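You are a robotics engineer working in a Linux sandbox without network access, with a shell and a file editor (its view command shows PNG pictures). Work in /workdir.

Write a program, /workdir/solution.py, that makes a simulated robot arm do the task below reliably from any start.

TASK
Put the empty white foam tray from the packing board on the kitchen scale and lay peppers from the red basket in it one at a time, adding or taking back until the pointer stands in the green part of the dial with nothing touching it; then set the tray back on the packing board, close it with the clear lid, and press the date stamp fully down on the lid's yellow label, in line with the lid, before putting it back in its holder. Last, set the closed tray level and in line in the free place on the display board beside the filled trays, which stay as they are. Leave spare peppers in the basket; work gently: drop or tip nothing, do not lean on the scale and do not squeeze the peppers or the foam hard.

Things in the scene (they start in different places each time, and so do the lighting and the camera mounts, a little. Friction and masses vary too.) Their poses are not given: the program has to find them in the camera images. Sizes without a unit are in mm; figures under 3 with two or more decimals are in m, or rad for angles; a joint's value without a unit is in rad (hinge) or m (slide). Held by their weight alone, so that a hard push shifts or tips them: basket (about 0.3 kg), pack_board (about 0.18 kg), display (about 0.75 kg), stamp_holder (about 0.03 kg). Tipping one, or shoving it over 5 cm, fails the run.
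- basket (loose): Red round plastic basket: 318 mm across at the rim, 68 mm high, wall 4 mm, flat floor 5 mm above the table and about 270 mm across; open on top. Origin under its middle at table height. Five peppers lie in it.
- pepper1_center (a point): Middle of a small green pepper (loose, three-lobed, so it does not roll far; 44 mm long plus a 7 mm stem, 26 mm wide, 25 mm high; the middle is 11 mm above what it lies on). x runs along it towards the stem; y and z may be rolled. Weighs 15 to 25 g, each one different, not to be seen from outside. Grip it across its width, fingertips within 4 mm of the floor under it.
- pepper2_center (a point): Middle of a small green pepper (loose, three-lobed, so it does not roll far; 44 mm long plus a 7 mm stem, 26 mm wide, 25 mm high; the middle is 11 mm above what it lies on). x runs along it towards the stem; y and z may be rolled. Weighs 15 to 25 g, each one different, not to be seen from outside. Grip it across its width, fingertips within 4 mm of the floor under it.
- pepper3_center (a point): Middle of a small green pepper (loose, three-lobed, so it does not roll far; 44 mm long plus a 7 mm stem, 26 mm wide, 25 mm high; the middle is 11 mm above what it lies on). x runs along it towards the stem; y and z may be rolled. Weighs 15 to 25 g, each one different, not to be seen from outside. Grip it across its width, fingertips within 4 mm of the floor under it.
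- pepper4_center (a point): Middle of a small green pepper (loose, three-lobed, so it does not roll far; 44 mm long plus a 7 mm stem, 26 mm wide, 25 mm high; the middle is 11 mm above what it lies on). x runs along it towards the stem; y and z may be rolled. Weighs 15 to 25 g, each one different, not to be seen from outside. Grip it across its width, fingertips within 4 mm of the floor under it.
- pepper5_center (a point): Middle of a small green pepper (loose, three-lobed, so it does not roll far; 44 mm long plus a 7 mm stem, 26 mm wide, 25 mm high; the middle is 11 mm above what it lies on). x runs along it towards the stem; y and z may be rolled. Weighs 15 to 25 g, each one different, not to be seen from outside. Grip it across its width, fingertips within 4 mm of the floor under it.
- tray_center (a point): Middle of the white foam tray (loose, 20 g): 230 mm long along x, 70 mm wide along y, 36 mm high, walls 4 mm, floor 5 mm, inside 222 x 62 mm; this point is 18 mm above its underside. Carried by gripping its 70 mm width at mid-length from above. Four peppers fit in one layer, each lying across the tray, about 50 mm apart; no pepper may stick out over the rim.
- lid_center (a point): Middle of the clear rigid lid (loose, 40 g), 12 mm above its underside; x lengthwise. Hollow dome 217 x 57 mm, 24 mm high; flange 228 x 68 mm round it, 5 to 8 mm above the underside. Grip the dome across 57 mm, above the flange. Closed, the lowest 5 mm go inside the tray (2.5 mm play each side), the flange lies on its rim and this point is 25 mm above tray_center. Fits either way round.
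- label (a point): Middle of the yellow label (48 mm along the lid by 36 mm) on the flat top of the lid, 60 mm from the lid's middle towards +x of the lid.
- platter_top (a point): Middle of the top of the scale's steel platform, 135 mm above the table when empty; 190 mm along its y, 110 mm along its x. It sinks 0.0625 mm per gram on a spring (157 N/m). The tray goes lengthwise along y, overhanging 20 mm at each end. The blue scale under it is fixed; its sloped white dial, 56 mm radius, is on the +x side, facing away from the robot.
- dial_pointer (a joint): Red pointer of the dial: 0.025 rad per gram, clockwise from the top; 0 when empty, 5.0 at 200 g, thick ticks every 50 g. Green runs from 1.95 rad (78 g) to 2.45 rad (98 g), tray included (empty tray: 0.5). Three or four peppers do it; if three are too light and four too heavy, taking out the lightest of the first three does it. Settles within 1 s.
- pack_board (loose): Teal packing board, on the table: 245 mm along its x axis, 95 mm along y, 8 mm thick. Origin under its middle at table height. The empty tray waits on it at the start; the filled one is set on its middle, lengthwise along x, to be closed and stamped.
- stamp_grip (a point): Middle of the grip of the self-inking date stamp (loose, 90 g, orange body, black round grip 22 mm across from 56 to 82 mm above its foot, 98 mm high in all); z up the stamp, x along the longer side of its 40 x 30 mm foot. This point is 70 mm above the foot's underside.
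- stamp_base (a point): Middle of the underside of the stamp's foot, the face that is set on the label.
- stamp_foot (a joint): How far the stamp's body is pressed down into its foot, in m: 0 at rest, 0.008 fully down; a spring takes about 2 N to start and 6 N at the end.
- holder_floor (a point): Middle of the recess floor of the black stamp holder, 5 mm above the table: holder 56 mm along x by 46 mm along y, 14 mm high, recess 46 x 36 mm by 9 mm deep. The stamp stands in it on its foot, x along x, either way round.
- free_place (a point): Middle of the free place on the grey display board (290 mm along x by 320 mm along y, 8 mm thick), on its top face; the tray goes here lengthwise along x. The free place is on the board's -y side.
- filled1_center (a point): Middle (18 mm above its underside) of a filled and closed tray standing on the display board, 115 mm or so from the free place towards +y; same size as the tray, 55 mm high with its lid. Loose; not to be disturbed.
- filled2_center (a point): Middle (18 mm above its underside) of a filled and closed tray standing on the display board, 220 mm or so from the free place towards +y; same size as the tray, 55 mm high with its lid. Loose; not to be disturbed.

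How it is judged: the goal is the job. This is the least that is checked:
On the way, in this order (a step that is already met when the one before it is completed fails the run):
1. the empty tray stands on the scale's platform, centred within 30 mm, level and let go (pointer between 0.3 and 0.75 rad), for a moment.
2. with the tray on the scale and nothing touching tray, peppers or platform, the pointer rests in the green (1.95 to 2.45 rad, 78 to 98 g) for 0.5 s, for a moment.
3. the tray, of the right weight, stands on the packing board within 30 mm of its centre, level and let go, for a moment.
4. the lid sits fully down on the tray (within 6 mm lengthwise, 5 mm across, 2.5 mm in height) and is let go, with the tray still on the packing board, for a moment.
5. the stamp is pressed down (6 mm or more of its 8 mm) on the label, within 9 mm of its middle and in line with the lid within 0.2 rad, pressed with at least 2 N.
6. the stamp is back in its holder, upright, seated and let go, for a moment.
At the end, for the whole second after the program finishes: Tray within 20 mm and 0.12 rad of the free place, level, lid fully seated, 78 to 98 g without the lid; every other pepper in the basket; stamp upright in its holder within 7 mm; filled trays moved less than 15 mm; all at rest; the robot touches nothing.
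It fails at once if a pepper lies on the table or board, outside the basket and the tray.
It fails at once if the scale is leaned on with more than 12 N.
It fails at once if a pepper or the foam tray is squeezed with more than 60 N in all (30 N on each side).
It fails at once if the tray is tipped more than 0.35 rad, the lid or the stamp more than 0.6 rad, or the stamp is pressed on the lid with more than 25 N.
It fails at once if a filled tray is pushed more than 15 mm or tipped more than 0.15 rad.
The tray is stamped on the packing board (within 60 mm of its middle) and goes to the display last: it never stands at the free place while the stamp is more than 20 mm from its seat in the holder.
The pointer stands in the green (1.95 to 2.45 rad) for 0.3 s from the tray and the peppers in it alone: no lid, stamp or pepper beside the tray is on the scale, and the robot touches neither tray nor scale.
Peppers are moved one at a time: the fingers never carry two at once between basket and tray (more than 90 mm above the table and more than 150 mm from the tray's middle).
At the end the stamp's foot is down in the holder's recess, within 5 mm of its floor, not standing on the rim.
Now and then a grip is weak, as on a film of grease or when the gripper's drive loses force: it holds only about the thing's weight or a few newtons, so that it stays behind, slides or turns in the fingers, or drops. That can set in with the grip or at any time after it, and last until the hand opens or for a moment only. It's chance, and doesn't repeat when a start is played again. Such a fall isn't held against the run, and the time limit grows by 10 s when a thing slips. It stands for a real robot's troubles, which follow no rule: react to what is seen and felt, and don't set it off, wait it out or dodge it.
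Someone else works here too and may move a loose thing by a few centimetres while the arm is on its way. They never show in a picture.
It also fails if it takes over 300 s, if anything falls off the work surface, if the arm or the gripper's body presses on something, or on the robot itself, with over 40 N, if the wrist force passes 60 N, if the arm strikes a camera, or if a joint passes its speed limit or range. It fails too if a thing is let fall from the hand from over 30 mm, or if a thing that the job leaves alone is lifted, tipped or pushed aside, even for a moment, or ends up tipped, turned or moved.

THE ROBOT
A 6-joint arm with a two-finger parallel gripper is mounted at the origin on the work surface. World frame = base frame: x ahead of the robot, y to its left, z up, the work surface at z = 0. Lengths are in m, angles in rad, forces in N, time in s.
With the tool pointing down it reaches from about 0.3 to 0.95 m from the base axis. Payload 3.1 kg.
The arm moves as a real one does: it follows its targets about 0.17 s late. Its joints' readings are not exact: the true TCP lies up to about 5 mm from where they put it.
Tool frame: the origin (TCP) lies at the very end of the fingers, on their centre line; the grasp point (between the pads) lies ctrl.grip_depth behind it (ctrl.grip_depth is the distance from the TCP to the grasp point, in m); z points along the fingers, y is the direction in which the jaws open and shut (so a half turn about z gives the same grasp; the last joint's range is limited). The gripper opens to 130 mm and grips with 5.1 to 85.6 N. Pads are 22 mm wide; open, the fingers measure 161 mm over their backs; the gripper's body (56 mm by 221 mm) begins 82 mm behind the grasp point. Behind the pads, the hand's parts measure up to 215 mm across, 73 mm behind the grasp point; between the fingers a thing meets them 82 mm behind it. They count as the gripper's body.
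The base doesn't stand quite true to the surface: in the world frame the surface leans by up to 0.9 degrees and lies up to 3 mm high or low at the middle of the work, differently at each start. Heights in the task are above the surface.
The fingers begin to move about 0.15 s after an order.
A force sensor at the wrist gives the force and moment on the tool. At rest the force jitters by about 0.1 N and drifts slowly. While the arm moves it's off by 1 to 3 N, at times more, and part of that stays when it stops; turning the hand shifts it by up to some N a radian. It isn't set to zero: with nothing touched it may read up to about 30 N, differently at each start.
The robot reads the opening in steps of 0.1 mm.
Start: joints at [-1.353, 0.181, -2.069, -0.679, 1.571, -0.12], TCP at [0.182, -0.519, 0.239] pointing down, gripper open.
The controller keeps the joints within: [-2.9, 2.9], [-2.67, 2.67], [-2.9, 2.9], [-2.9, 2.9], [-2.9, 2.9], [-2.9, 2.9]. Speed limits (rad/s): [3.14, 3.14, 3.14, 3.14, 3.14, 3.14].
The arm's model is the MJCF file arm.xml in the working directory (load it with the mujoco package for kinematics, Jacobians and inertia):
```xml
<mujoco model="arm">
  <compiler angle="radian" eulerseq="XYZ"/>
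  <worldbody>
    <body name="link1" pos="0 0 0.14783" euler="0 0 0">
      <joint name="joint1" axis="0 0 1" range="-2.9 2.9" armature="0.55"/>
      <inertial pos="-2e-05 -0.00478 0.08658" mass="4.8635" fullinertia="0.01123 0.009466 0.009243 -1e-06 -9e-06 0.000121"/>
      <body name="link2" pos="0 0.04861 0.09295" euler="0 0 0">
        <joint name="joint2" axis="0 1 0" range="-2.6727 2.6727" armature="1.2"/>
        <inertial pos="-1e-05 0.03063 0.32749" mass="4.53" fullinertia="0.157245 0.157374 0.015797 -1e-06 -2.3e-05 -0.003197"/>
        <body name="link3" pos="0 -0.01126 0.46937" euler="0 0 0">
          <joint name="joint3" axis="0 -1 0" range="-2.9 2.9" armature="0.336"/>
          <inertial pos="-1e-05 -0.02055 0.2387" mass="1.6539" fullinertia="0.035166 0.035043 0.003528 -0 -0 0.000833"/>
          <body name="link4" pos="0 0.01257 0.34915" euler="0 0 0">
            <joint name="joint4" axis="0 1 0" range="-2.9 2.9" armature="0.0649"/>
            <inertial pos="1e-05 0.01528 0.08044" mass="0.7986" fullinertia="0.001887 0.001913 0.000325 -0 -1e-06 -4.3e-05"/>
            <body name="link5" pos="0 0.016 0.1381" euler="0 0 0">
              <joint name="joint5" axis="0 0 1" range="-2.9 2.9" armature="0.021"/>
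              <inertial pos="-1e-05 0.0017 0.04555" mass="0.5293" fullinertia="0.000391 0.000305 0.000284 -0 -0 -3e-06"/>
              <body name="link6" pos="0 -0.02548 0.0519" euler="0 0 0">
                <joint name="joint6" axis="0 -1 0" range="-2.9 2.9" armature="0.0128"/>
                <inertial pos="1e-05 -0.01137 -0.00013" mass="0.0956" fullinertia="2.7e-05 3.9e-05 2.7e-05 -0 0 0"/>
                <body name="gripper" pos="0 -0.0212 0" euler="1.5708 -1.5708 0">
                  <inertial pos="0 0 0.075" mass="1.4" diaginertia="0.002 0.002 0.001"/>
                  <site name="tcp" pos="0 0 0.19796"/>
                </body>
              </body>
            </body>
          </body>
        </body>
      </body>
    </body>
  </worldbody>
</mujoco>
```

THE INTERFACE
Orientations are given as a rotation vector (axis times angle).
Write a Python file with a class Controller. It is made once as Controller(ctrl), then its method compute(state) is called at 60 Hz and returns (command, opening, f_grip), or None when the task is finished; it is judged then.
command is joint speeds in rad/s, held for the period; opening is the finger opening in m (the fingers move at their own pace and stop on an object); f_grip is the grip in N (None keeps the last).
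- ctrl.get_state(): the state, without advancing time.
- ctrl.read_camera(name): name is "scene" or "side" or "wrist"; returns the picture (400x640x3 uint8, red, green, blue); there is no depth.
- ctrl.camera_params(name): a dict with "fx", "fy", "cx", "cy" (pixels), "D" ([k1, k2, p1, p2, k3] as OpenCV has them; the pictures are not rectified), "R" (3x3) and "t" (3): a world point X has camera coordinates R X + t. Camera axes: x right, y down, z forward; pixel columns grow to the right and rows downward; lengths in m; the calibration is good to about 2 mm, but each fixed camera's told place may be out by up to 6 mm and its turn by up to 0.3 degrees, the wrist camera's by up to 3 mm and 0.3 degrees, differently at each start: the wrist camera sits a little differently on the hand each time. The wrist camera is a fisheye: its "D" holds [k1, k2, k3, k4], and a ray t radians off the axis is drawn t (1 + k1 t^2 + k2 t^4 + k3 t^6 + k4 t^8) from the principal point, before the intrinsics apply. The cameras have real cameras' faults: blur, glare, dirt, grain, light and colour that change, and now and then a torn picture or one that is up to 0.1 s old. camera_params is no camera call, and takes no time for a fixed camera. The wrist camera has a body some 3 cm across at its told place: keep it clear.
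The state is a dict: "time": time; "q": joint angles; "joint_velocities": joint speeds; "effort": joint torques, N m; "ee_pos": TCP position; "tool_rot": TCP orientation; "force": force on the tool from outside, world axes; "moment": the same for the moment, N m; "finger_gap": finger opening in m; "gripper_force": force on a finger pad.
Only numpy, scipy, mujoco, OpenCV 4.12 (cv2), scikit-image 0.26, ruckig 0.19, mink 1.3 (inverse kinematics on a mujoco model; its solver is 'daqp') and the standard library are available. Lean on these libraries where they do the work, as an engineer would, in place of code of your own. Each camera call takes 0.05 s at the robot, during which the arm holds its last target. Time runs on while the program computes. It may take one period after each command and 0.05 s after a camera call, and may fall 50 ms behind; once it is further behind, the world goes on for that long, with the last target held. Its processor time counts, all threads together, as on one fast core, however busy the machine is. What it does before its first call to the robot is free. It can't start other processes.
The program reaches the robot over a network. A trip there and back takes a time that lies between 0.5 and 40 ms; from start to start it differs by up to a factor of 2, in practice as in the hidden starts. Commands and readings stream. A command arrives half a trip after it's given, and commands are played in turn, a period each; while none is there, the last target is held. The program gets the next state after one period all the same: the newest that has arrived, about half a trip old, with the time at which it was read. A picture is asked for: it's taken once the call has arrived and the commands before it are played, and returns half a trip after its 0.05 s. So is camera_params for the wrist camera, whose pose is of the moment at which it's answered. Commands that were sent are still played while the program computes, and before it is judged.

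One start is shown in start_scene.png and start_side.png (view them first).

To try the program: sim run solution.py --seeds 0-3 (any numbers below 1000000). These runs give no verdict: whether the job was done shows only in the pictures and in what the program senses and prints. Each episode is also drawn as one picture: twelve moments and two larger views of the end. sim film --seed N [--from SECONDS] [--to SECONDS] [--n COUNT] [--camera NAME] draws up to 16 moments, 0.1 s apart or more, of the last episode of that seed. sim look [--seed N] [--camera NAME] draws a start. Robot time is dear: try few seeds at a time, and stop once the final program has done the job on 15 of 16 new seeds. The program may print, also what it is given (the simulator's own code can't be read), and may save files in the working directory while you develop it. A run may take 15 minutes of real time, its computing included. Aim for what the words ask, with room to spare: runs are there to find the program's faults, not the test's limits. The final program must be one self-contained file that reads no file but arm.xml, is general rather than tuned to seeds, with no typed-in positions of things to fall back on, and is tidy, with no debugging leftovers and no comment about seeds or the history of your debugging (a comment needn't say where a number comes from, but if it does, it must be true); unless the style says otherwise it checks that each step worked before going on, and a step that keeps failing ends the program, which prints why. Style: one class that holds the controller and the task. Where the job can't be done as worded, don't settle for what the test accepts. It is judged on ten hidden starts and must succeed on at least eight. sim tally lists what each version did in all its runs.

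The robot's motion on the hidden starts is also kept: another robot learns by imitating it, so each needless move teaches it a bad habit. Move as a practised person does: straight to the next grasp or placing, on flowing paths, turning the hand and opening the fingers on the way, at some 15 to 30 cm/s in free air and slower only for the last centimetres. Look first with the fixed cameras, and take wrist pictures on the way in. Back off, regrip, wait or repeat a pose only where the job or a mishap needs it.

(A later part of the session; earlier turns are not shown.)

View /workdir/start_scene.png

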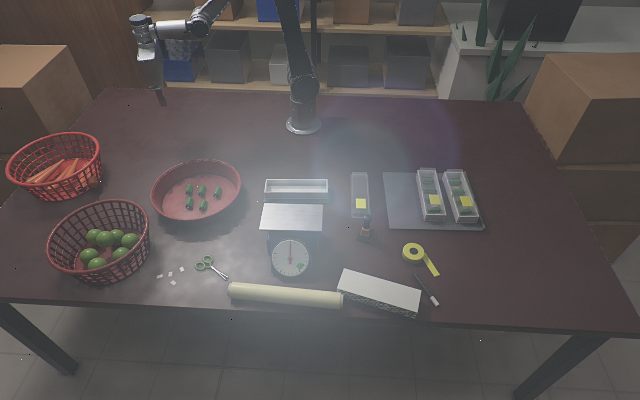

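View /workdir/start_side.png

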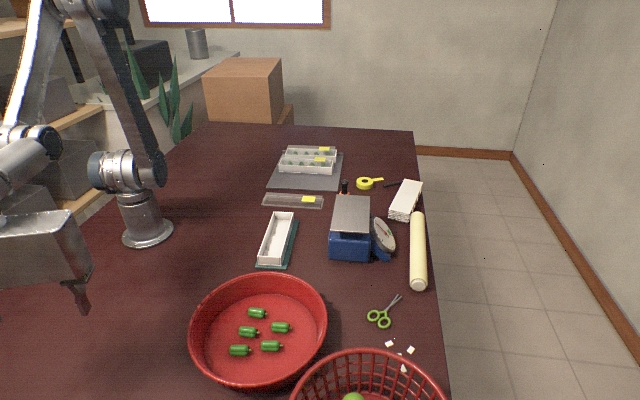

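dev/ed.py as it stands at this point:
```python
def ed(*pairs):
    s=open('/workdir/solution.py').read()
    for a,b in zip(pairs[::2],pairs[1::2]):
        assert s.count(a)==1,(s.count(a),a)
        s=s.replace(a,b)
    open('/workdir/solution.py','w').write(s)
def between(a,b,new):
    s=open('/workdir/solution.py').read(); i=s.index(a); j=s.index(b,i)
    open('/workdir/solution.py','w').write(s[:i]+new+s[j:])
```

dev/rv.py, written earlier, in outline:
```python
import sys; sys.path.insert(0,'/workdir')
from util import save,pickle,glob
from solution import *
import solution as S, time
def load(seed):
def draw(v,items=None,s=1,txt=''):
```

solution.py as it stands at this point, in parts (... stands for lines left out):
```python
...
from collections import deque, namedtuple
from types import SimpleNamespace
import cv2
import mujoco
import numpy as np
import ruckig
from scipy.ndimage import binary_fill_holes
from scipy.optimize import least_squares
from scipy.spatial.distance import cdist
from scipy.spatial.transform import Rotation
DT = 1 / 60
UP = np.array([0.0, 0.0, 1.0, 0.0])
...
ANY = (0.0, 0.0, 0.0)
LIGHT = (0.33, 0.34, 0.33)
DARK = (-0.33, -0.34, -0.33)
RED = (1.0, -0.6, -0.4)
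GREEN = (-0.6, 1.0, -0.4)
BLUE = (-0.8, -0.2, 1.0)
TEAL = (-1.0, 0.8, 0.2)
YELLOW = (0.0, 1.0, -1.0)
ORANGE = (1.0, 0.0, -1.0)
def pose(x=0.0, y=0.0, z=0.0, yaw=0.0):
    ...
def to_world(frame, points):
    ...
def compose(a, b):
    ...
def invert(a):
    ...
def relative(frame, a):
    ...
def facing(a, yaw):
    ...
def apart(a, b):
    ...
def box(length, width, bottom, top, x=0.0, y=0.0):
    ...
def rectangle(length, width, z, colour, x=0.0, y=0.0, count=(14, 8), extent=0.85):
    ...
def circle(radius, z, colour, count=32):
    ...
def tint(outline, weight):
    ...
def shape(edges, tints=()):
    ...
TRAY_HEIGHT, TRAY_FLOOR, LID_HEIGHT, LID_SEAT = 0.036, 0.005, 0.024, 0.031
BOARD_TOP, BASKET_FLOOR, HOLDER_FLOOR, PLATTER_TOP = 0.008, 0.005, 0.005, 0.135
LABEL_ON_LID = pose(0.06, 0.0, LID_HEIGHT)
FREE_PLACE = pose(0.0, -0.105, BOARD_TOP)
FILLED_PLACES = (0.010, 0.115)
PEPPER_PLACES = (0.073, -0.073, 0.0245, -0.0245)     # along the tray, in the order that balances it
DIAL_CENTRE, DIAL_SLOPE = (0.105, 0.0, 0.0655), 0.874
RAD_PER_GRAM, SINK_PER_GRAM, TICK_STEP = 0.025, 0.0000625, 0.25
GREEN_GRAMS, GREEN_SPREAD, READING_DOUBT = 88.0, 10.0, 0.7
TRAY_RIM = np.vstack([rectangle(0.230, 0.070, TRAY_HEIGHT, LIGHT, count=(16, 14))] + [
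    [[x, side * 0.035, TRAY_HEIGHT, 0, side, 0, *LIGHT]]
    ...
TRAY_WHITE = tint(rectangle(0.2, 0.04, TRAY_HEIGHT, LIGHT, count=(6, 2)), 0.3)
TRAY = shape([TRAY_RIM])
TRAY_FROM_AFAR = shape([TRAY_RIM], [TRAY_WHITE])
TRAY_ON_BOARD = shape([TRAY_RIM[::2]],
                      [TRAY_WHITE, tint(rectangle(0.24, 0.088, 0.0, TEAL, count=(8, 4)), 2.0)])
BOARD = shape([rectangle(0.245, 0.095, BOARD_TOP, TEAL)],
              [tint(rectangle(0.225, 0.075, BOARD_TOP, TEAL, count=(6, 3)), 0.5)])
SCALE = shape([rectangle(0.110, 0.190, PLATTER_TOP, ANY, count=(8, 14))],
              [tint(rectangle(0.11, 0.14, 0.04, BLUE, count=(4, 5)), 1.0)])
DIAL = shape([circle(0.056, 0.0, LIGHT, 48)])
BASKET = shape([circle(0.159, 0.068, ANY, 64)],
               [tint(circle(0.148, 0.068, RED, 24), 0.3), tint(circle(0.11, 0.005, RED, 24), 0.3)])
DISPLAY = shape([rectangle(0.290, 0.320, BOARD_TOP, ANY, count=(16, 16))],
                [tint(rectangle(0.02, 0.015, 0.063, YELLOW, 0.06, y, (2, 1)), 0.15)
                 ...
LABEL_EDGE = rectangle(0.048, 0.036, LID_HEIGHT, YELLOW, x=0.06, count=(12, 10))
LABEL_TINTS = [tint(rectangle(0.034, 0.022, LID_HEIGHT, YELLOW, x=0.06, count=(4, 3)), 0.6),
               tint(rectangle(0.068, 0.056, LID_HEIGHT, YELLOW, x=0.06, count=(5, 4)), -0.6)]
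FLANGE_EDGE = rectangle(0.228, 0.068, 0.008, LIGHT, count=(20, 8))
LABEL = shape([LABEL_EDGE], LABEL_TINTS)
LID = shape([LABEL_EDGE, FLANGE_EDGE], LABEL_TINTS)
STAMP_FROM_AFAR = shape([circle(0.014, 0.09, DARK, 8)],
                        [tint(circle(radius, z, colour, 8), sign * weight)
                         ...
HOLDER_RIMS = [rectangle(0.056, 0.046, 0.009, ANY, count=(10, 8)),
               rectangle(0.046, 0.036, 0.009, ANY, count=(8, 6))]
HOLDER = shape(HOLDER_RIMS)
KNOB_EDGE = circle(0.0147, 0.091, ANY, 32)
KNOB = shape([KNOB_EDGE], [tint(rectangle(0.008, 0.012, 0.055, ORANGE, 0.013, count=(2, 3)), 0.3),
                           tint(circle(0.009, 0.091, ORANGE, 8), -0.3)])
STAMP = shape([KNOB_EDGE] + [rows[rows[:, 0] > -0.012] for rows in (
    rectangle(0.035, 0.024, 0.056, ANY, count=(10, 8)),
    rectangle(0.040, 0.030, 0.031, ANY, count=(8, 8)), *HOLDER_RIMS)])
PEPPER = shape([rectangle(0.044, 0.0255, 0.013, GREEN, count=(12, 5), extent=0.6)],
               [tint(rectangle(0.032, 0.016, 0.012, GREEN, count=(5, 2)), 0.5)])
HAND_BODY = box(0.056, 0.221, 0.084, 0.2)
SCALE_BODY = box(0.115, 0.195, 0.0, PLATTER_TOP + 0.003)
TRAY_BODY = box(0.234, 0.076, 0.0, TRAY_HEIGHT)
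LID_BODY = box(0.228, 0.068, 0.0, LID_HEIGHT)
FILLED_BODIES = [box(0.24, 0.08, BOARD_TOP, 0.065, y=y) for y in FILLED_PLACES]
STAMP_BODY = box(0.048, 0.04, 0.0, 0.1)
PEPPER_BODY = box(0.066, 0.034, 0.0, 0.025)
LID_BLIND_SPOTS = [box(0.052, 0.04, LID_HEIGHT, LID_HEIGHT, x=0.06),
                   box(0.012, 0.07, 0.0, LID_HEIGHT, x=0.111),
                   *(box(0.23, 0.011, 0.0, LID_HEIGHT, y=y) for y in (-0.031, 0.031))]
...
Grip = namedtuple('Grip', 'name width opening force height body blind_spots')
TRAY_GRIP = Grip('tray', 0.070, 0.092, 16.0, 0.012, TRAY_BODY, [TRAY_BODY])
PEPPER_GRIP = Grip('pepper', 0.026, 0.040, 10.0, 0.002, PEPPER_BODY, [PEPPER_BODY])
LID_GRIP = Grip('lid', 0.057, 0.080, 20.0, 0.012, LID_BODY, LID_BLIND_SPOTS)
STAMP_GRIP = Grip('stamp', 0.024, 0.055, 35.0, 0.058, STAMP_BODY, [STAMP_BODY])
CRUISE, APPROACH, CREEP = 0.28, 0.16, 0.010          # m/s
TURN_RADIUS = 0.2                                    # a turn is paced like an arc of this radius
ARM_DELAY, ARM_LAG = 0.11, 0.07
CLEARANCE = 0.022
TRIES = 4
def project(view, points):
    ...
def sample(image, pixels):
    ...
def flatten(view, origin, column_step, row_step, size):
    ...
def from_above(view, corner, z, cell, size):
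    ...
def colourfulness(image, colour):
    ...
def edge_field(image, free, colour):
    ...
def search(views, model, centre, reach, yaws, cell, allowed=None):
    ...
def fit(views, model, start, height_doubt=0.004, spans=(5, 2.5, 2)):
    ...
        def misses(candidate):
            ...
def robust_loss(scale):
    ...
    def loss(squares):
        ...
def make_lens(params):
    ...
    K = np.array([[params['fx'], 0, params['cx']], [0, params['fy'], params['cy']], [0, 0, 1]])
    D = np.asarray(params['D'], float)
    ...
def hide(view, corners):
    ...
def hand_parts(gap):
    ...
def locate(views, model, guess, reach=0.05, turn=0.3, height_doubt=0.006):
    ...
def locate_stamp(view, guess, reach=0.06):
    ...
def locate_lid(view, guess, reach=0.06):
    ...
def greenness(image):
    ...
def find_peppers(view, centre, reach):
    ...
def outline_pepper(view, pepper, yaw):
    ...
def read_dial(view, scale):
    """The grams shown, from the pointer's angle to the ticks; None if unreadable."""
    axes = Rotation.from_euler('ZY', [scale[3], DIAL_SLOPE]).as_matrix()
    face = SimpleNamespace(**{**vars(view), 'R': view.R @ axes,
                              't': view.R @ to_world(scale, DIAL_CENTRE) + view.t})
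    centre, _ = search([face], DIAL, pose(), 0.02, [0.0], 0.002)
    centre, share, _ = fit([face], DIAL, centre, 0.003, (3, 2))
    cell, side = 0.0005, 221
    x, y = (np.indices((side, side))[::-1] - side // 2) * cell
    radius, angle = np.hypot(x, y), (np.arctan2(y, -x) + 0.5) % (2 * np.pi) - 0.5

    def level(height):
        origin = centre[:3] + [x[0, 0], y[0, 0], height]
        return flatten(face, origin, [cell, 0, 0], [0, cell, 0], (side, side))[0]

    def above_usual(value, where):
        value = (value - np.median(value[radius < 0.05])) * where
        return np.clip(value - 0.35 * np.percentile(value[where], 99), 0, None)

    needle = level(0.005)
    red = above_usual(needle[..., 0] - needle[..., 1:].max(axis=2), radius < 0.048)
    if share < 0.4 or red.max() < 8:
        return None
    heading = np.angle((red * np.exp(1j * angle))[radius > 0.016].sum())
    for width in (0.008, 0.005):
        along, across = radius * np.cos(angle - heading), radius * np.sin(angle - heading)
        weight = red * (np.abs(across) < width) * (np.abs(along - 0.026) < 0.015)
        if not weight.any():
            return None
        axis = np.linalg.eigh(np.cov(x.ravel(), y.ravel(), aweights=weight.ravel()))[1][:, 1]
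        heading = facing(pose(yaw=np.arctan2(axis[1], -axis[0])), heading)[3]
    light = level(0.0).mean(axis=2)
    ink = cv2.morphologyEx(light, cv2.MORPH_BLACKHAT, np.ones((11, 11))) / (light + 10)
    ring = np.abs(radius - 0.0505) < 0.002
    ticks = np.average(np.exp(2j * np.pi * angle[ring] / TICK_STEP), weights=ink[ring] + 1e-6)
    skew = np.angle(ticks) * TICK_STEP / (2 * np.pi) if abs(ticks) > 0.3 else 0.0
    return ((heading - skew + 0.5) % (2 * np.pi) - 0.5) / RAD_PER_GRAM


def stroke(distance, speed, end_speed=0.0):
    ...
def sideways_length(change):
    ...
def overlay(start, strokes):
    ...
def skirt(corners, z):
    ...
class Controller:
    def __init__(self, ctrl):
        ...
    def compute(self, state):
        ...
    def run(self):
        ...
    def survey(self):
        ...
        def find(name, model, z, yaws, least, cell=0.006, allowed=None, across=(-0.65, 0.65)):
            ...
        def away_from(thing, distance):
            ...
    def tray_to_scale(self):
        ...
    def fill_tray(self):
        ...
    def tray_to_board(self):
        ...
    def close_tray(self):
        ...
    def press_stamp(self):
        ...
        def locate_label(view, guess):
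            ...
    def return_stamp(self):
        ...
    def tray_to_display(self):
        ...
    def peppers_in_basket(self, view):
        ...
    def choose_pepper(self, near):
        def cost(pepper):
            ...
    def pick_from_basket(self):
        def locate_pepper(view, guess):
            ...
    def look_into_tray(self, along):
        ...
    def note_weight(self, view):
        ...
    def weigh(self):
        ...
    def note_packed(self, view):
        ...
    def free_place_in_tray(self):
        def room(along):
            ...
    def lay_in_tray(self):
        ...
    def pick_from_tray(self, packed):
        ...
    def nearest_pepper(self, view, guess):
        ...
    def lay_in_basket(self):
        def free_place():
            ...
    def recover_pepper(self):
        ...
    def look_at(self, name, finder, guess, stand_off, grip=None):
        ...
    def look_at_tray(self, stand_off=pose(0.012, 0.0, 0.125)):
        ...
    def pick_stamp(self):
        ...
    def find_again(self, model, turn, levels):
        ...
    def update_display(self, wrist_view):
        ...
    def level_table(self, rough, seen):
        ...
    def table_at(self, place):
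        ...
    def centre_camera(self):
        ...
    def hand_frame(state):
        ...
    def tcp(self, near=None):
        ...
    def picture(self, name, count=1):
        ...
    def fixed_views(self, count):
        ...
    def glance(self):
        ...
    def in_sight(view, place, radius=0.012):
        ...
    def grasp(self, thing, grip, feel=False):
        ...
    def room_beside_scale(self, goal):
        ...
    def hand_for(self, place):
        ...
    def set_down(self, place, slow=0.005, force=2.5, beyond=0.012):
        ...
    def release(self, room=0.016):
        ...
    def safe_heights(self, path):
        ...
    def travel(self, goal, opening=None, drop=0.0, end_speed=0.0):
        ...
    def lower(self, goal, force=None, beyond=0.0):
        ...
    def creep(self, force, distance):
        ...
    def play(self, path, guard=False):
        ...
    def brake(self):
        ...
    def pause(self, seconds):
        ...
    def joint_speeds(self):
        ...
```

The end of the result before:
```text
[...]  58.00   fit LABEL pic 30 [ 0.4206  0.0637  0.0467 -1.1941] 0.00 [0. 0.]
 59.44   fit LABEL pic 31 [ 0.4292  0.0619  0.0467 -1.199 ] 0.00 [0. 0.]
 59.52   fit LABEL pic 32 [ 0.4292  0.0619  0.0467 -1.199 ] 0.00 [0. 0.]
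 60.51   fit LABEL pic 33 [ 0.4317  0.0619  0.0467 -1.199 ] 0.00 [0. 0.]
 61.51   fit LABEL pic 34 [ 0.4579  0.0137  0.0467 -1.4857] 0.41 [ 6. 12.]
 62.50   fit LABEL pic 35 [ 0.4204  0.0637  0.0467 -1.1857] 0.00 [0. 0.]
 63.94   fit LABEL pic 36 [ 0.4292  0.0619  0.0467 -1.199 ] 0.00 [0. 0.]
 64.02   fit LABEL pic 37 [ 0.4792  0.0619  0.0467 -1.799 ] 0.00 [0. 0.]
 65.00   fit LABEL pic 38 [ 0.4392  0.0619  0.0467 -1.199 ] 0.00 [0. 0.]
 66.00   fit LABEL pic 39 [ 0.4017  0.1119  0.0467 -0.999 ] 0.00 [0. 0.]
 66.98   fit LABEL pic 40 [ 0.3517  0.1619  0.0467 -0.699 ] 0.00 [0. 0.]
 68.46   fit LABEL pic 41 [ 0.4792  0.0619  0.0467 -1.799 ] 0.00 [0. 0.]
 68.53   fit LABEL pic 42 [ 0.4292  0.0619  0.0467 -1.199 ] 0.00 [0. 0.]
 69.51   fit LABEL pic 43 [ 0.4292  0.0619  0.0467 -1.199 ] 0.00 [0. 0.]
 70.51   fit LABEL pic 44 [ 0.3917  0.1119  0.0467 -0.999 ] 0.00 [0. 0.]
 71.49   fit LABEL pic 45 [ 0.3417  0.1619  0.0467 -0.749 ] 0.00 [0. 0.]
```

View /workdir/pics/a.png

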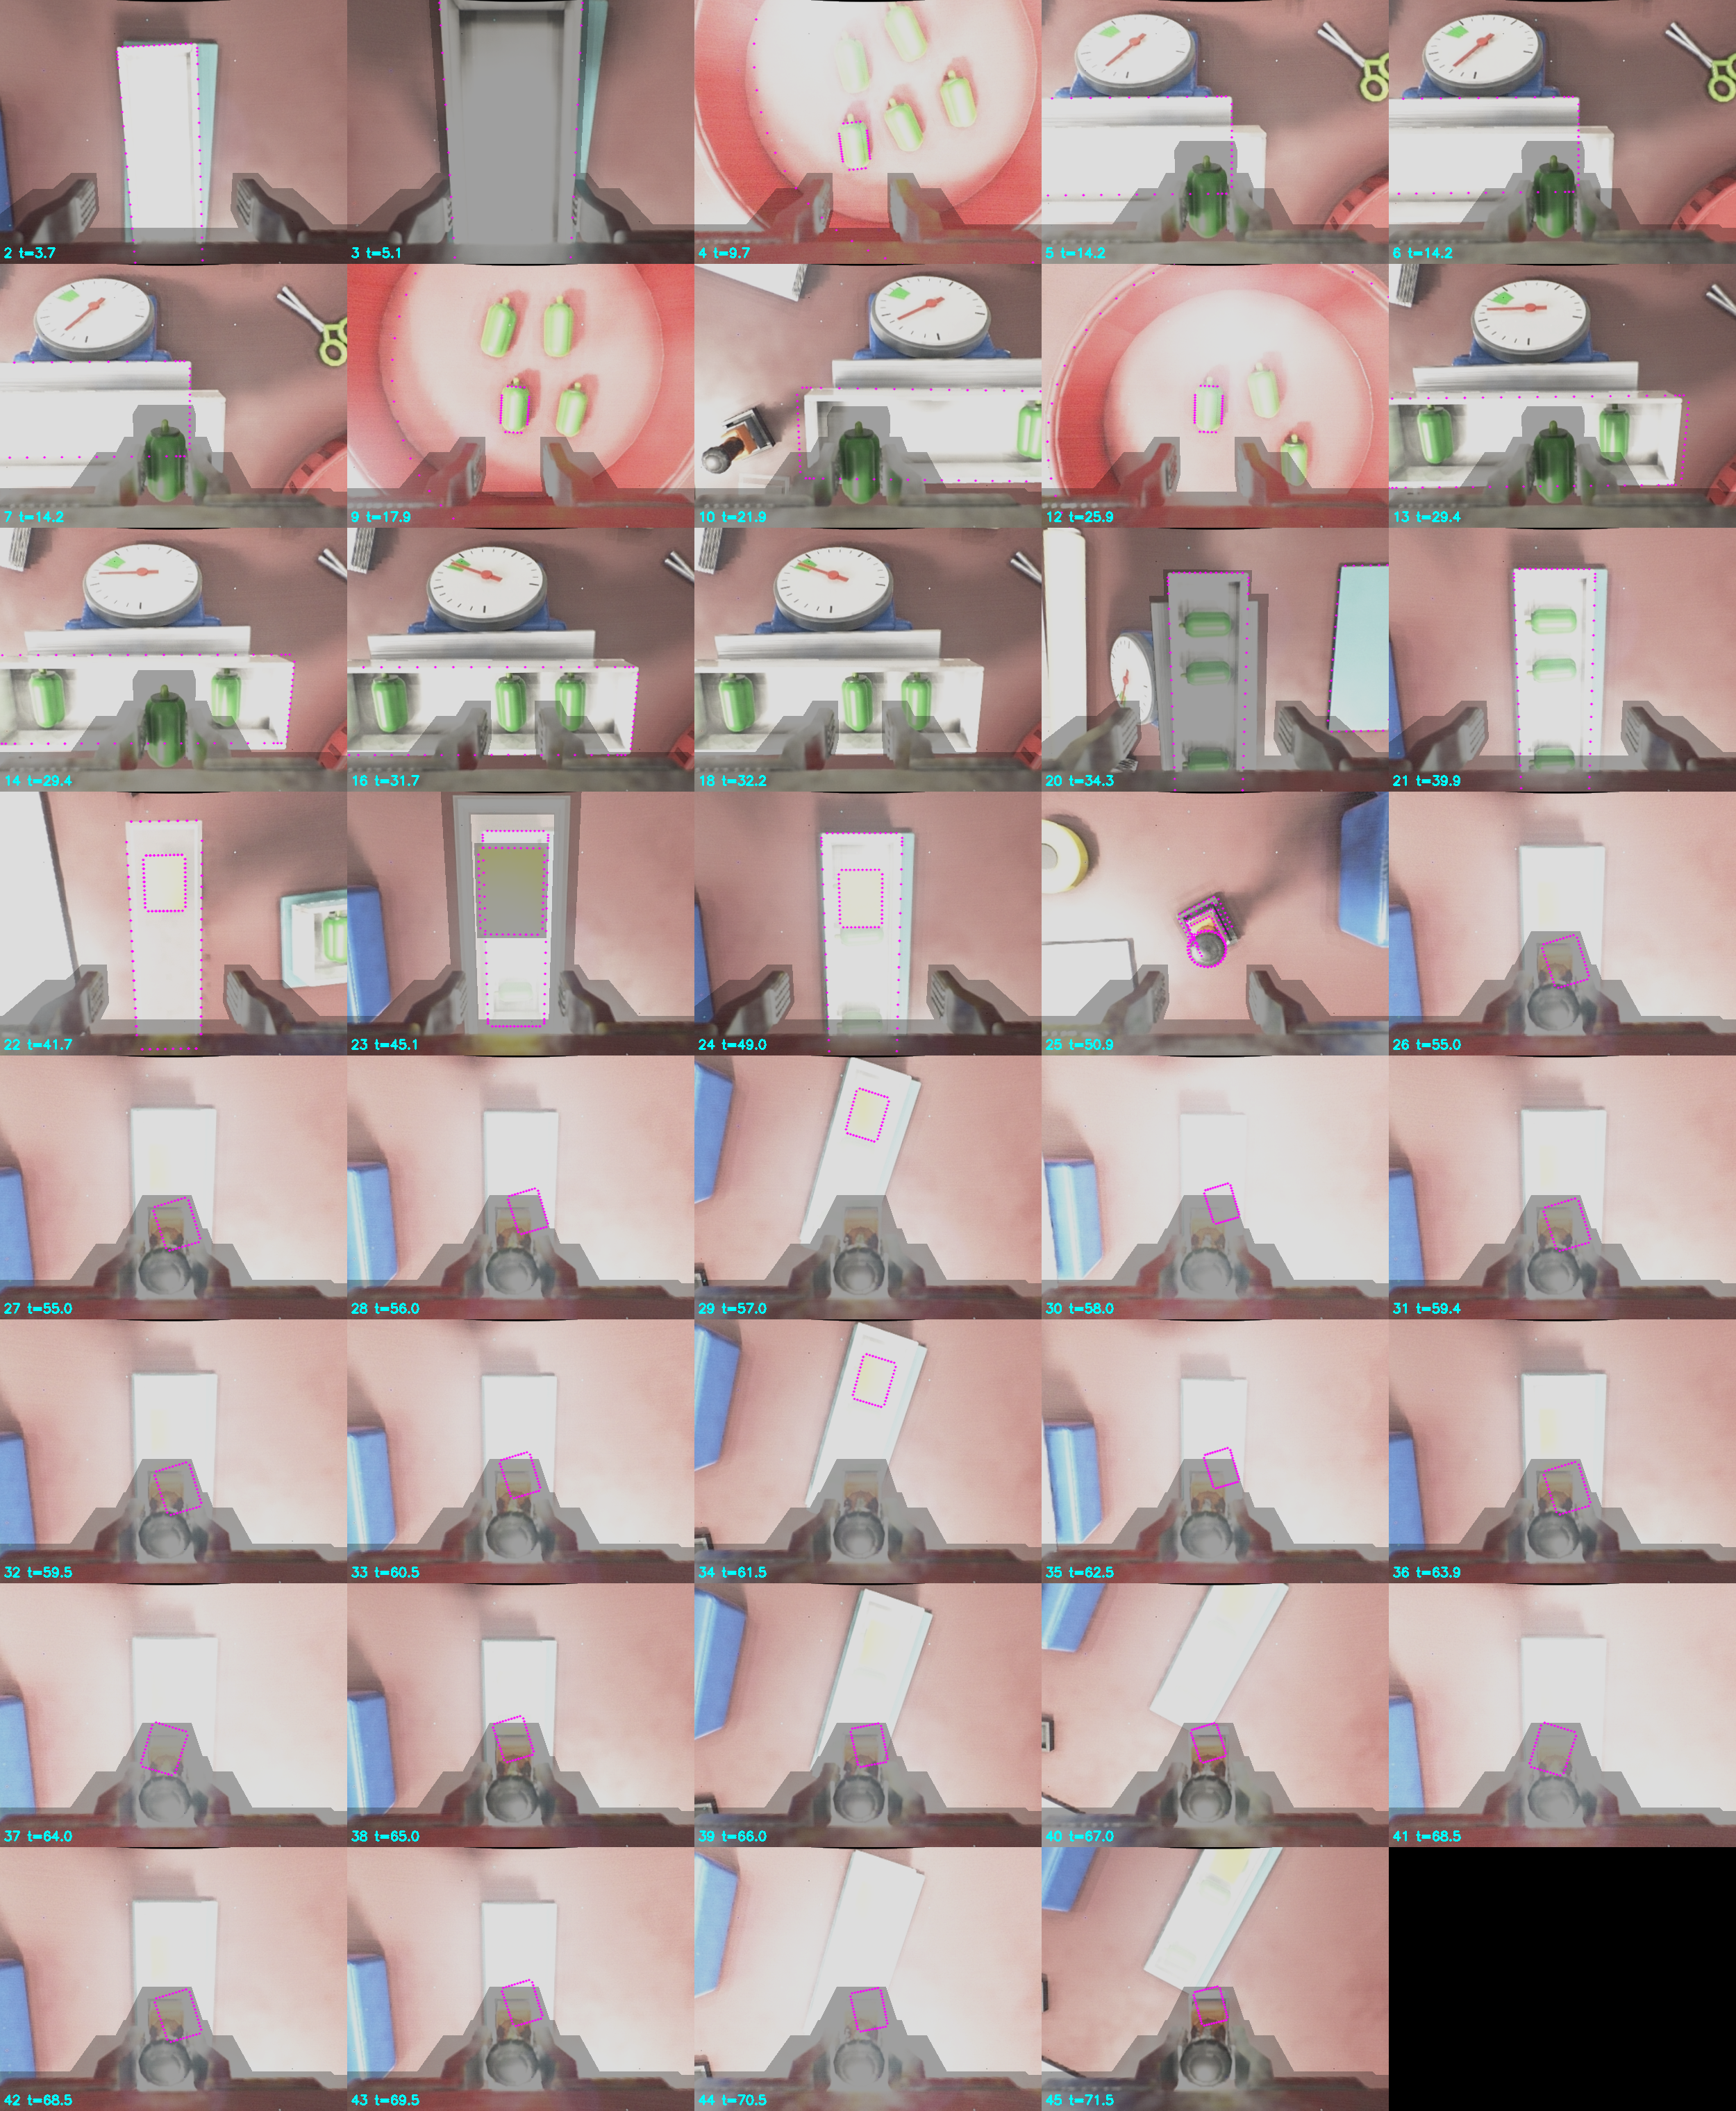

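```bash
cd /workdir/dev; python - <<'E'
from ed import *
between("    def above_usual","    light = level(0.0)","""    needle = level(0.005)
    red = needle[..., 0] - needle[..., 2]       # the white face and the green paint are alike in this
    red = (red - np.median(red[radius < 0.048])) * (radius < 0.048)
    strongest = np.percentile(red, 99.5)
    if share < 0.5 or strongest < 10:
        return None
    red = np.clip(red / strongest - 0.3, 0, 0.5)
    heading = np.angle((red * np.exp(1j * angle))[radius > 0.016].sum())
    for width in (0.009, 0.006, 0.005):
        along, across = radius * np.cos(angle - heading), radius * np.sin(angle - heading)
        shaft = (red > 0) & (np.abs(across) < width) & (radius > 0.009) & (np.abs(along - 0.015) < 0.028)
        if shaft.sum() < 100:
            return None
        heading += np.polyfit(along[shaft], across[shaft], 1, w=np.sqrt(red[shaft]))[0]
""")
E
python - <<'E'
from rv import *
for s in (1,0):
    pics,log=load(s)
    print([v.name[0]+'%.2f'%read_dial(v,v.dial) for v in pics if hasattr(v,'dial')])
print([(round(l['time'],2),round(l['finger_gap']*1e3,1),round(l['gripper_force'])) for l in log if 52.4<l['time']<55][::6])
save('a',np.hstack([cv2.resize(pics[i].image[210:400,320:510].astype(np.uint8),None,fx=4,fy=4,interpolation=cv2.INTER_CUBIC) for i in(45,40)]))
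E
cd ..; sim film --seed 0 --from 52.3 --to 53.2 --n 4 --camera scene
```

View /workdir/pics/a.png

```text
['w19.81', 'w37.14', 'w60.09', 'w78.67', 'w78.75', 'w78.86', 'w100.68', 'w100.58', 'w83.09', 'w83.24']
['w19.52', 's19.92', 'w37.57', 's38.40', 'w61.93', 's62.01', 'w85.17', 's84.21', 'w85.27', 's84.72']
[(52.42, 52.8, 0), (52.52, 29.6, 0), (52.62, 25.6, 33), (52.72, 25.6, 33), (52.82, 25.6, 33), (52.92, 25.6, 34), (53.02, 25.6, 34), (53.12, 25.6, 34), (53.22, 25.6, 34), (53.32, 25.6, 34), (53.42, 25.6, 34), (53.52, 25.6, 34), (53.62, 25.6, 34), (53.72, 25.6, 34), (53.82, 25.6, 34), (53.92, 25.6, 34), (54.02, 25.6, 34), (54.12, 25.6, 34), (54.22, 25.6, 34), (54.32, 25.6, 34), (54.42, 25.6, 34), (54.52, 25.6, 34), (54.62, 25.6, 34), (54.72, 25.6, 34), (54.82, 25.6, 34), (54.92, 25.6, 34)]
picture: /workdir/pics/part_1_0.png
```

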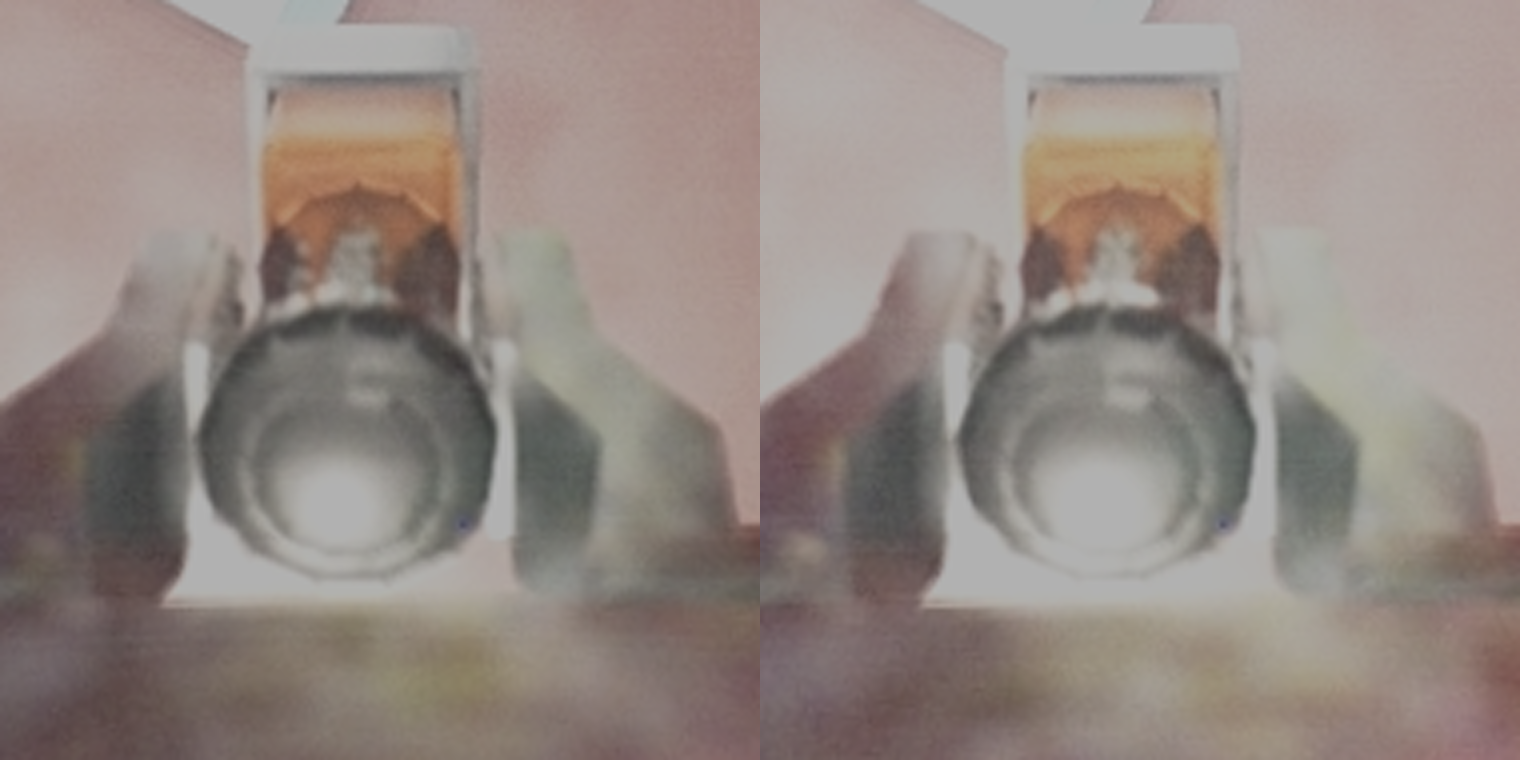

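```bash
cd /workdir/dev; cat > t7.py <<'E'
from rv import *
ims=[]
for s,idx in((1,(5,9,10,14,18)),(0,(16,))):
  pics,log=load(s)
  for i in idx:
      v=pics[i];scale=v.dial
      axes = Rotation.from_euler('ZY', [scale[3], DIAL_SLOPE]).as_matrix()
      face = SimpleNamespace(**{**vars(v), 'R': v.R @ axes,'t': v.R @ to_world(scale, DIAL_CENTRE) + v.t})
      c,_=search([face], DIAL, pose(), 0.02, [0.0], 0.002);c,sh,_=fit([face], DIAL, c, 0.003, (3, 2))
      im=(flatten(face,c[:3]+[-.06,-.06,0],[0,.0002,0],[.0002,0,0],(601,601))[0]*1.4).clip(0,255).astype(np.uint8)
      for a in np.arange(21)*.25: cv2.circle(im,(round(300+252*np.sin(a)),round(300-252*np.cos(a))),2,(0,255,255),-1)
      cv2.circle(im,(300,300),2,(0,255,255),-1);print(c,-face.R.T@face.t)
      ims.append(im)
sheet(ims,3)
E
python t7.py
```

View /workdir/pics/a.png

```text
[-0.0031  0.0005 -0.0001  0.028 ] [-0.2623 -0.0809  0.1727]
[-0.0023  0.0013 -0.0003  0.058 ] [-0.2605 -0.0319  0.1705]
[-0.0021  0.0012 -0.0003  0.0744] [-0.2596 -0.0333  0.1703]
[-0.0017  0.0019 -0.0003  0.0648] [-0.2581  0.0163  0.1692]
[-0.0025  0.0009 -0.0003 -0.077 ] [-0.259  -0.0589  0.1685]
[0.0006 0.0022 0.0025 0.0002] [-0.2535 -0.0314  0.1737]
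```

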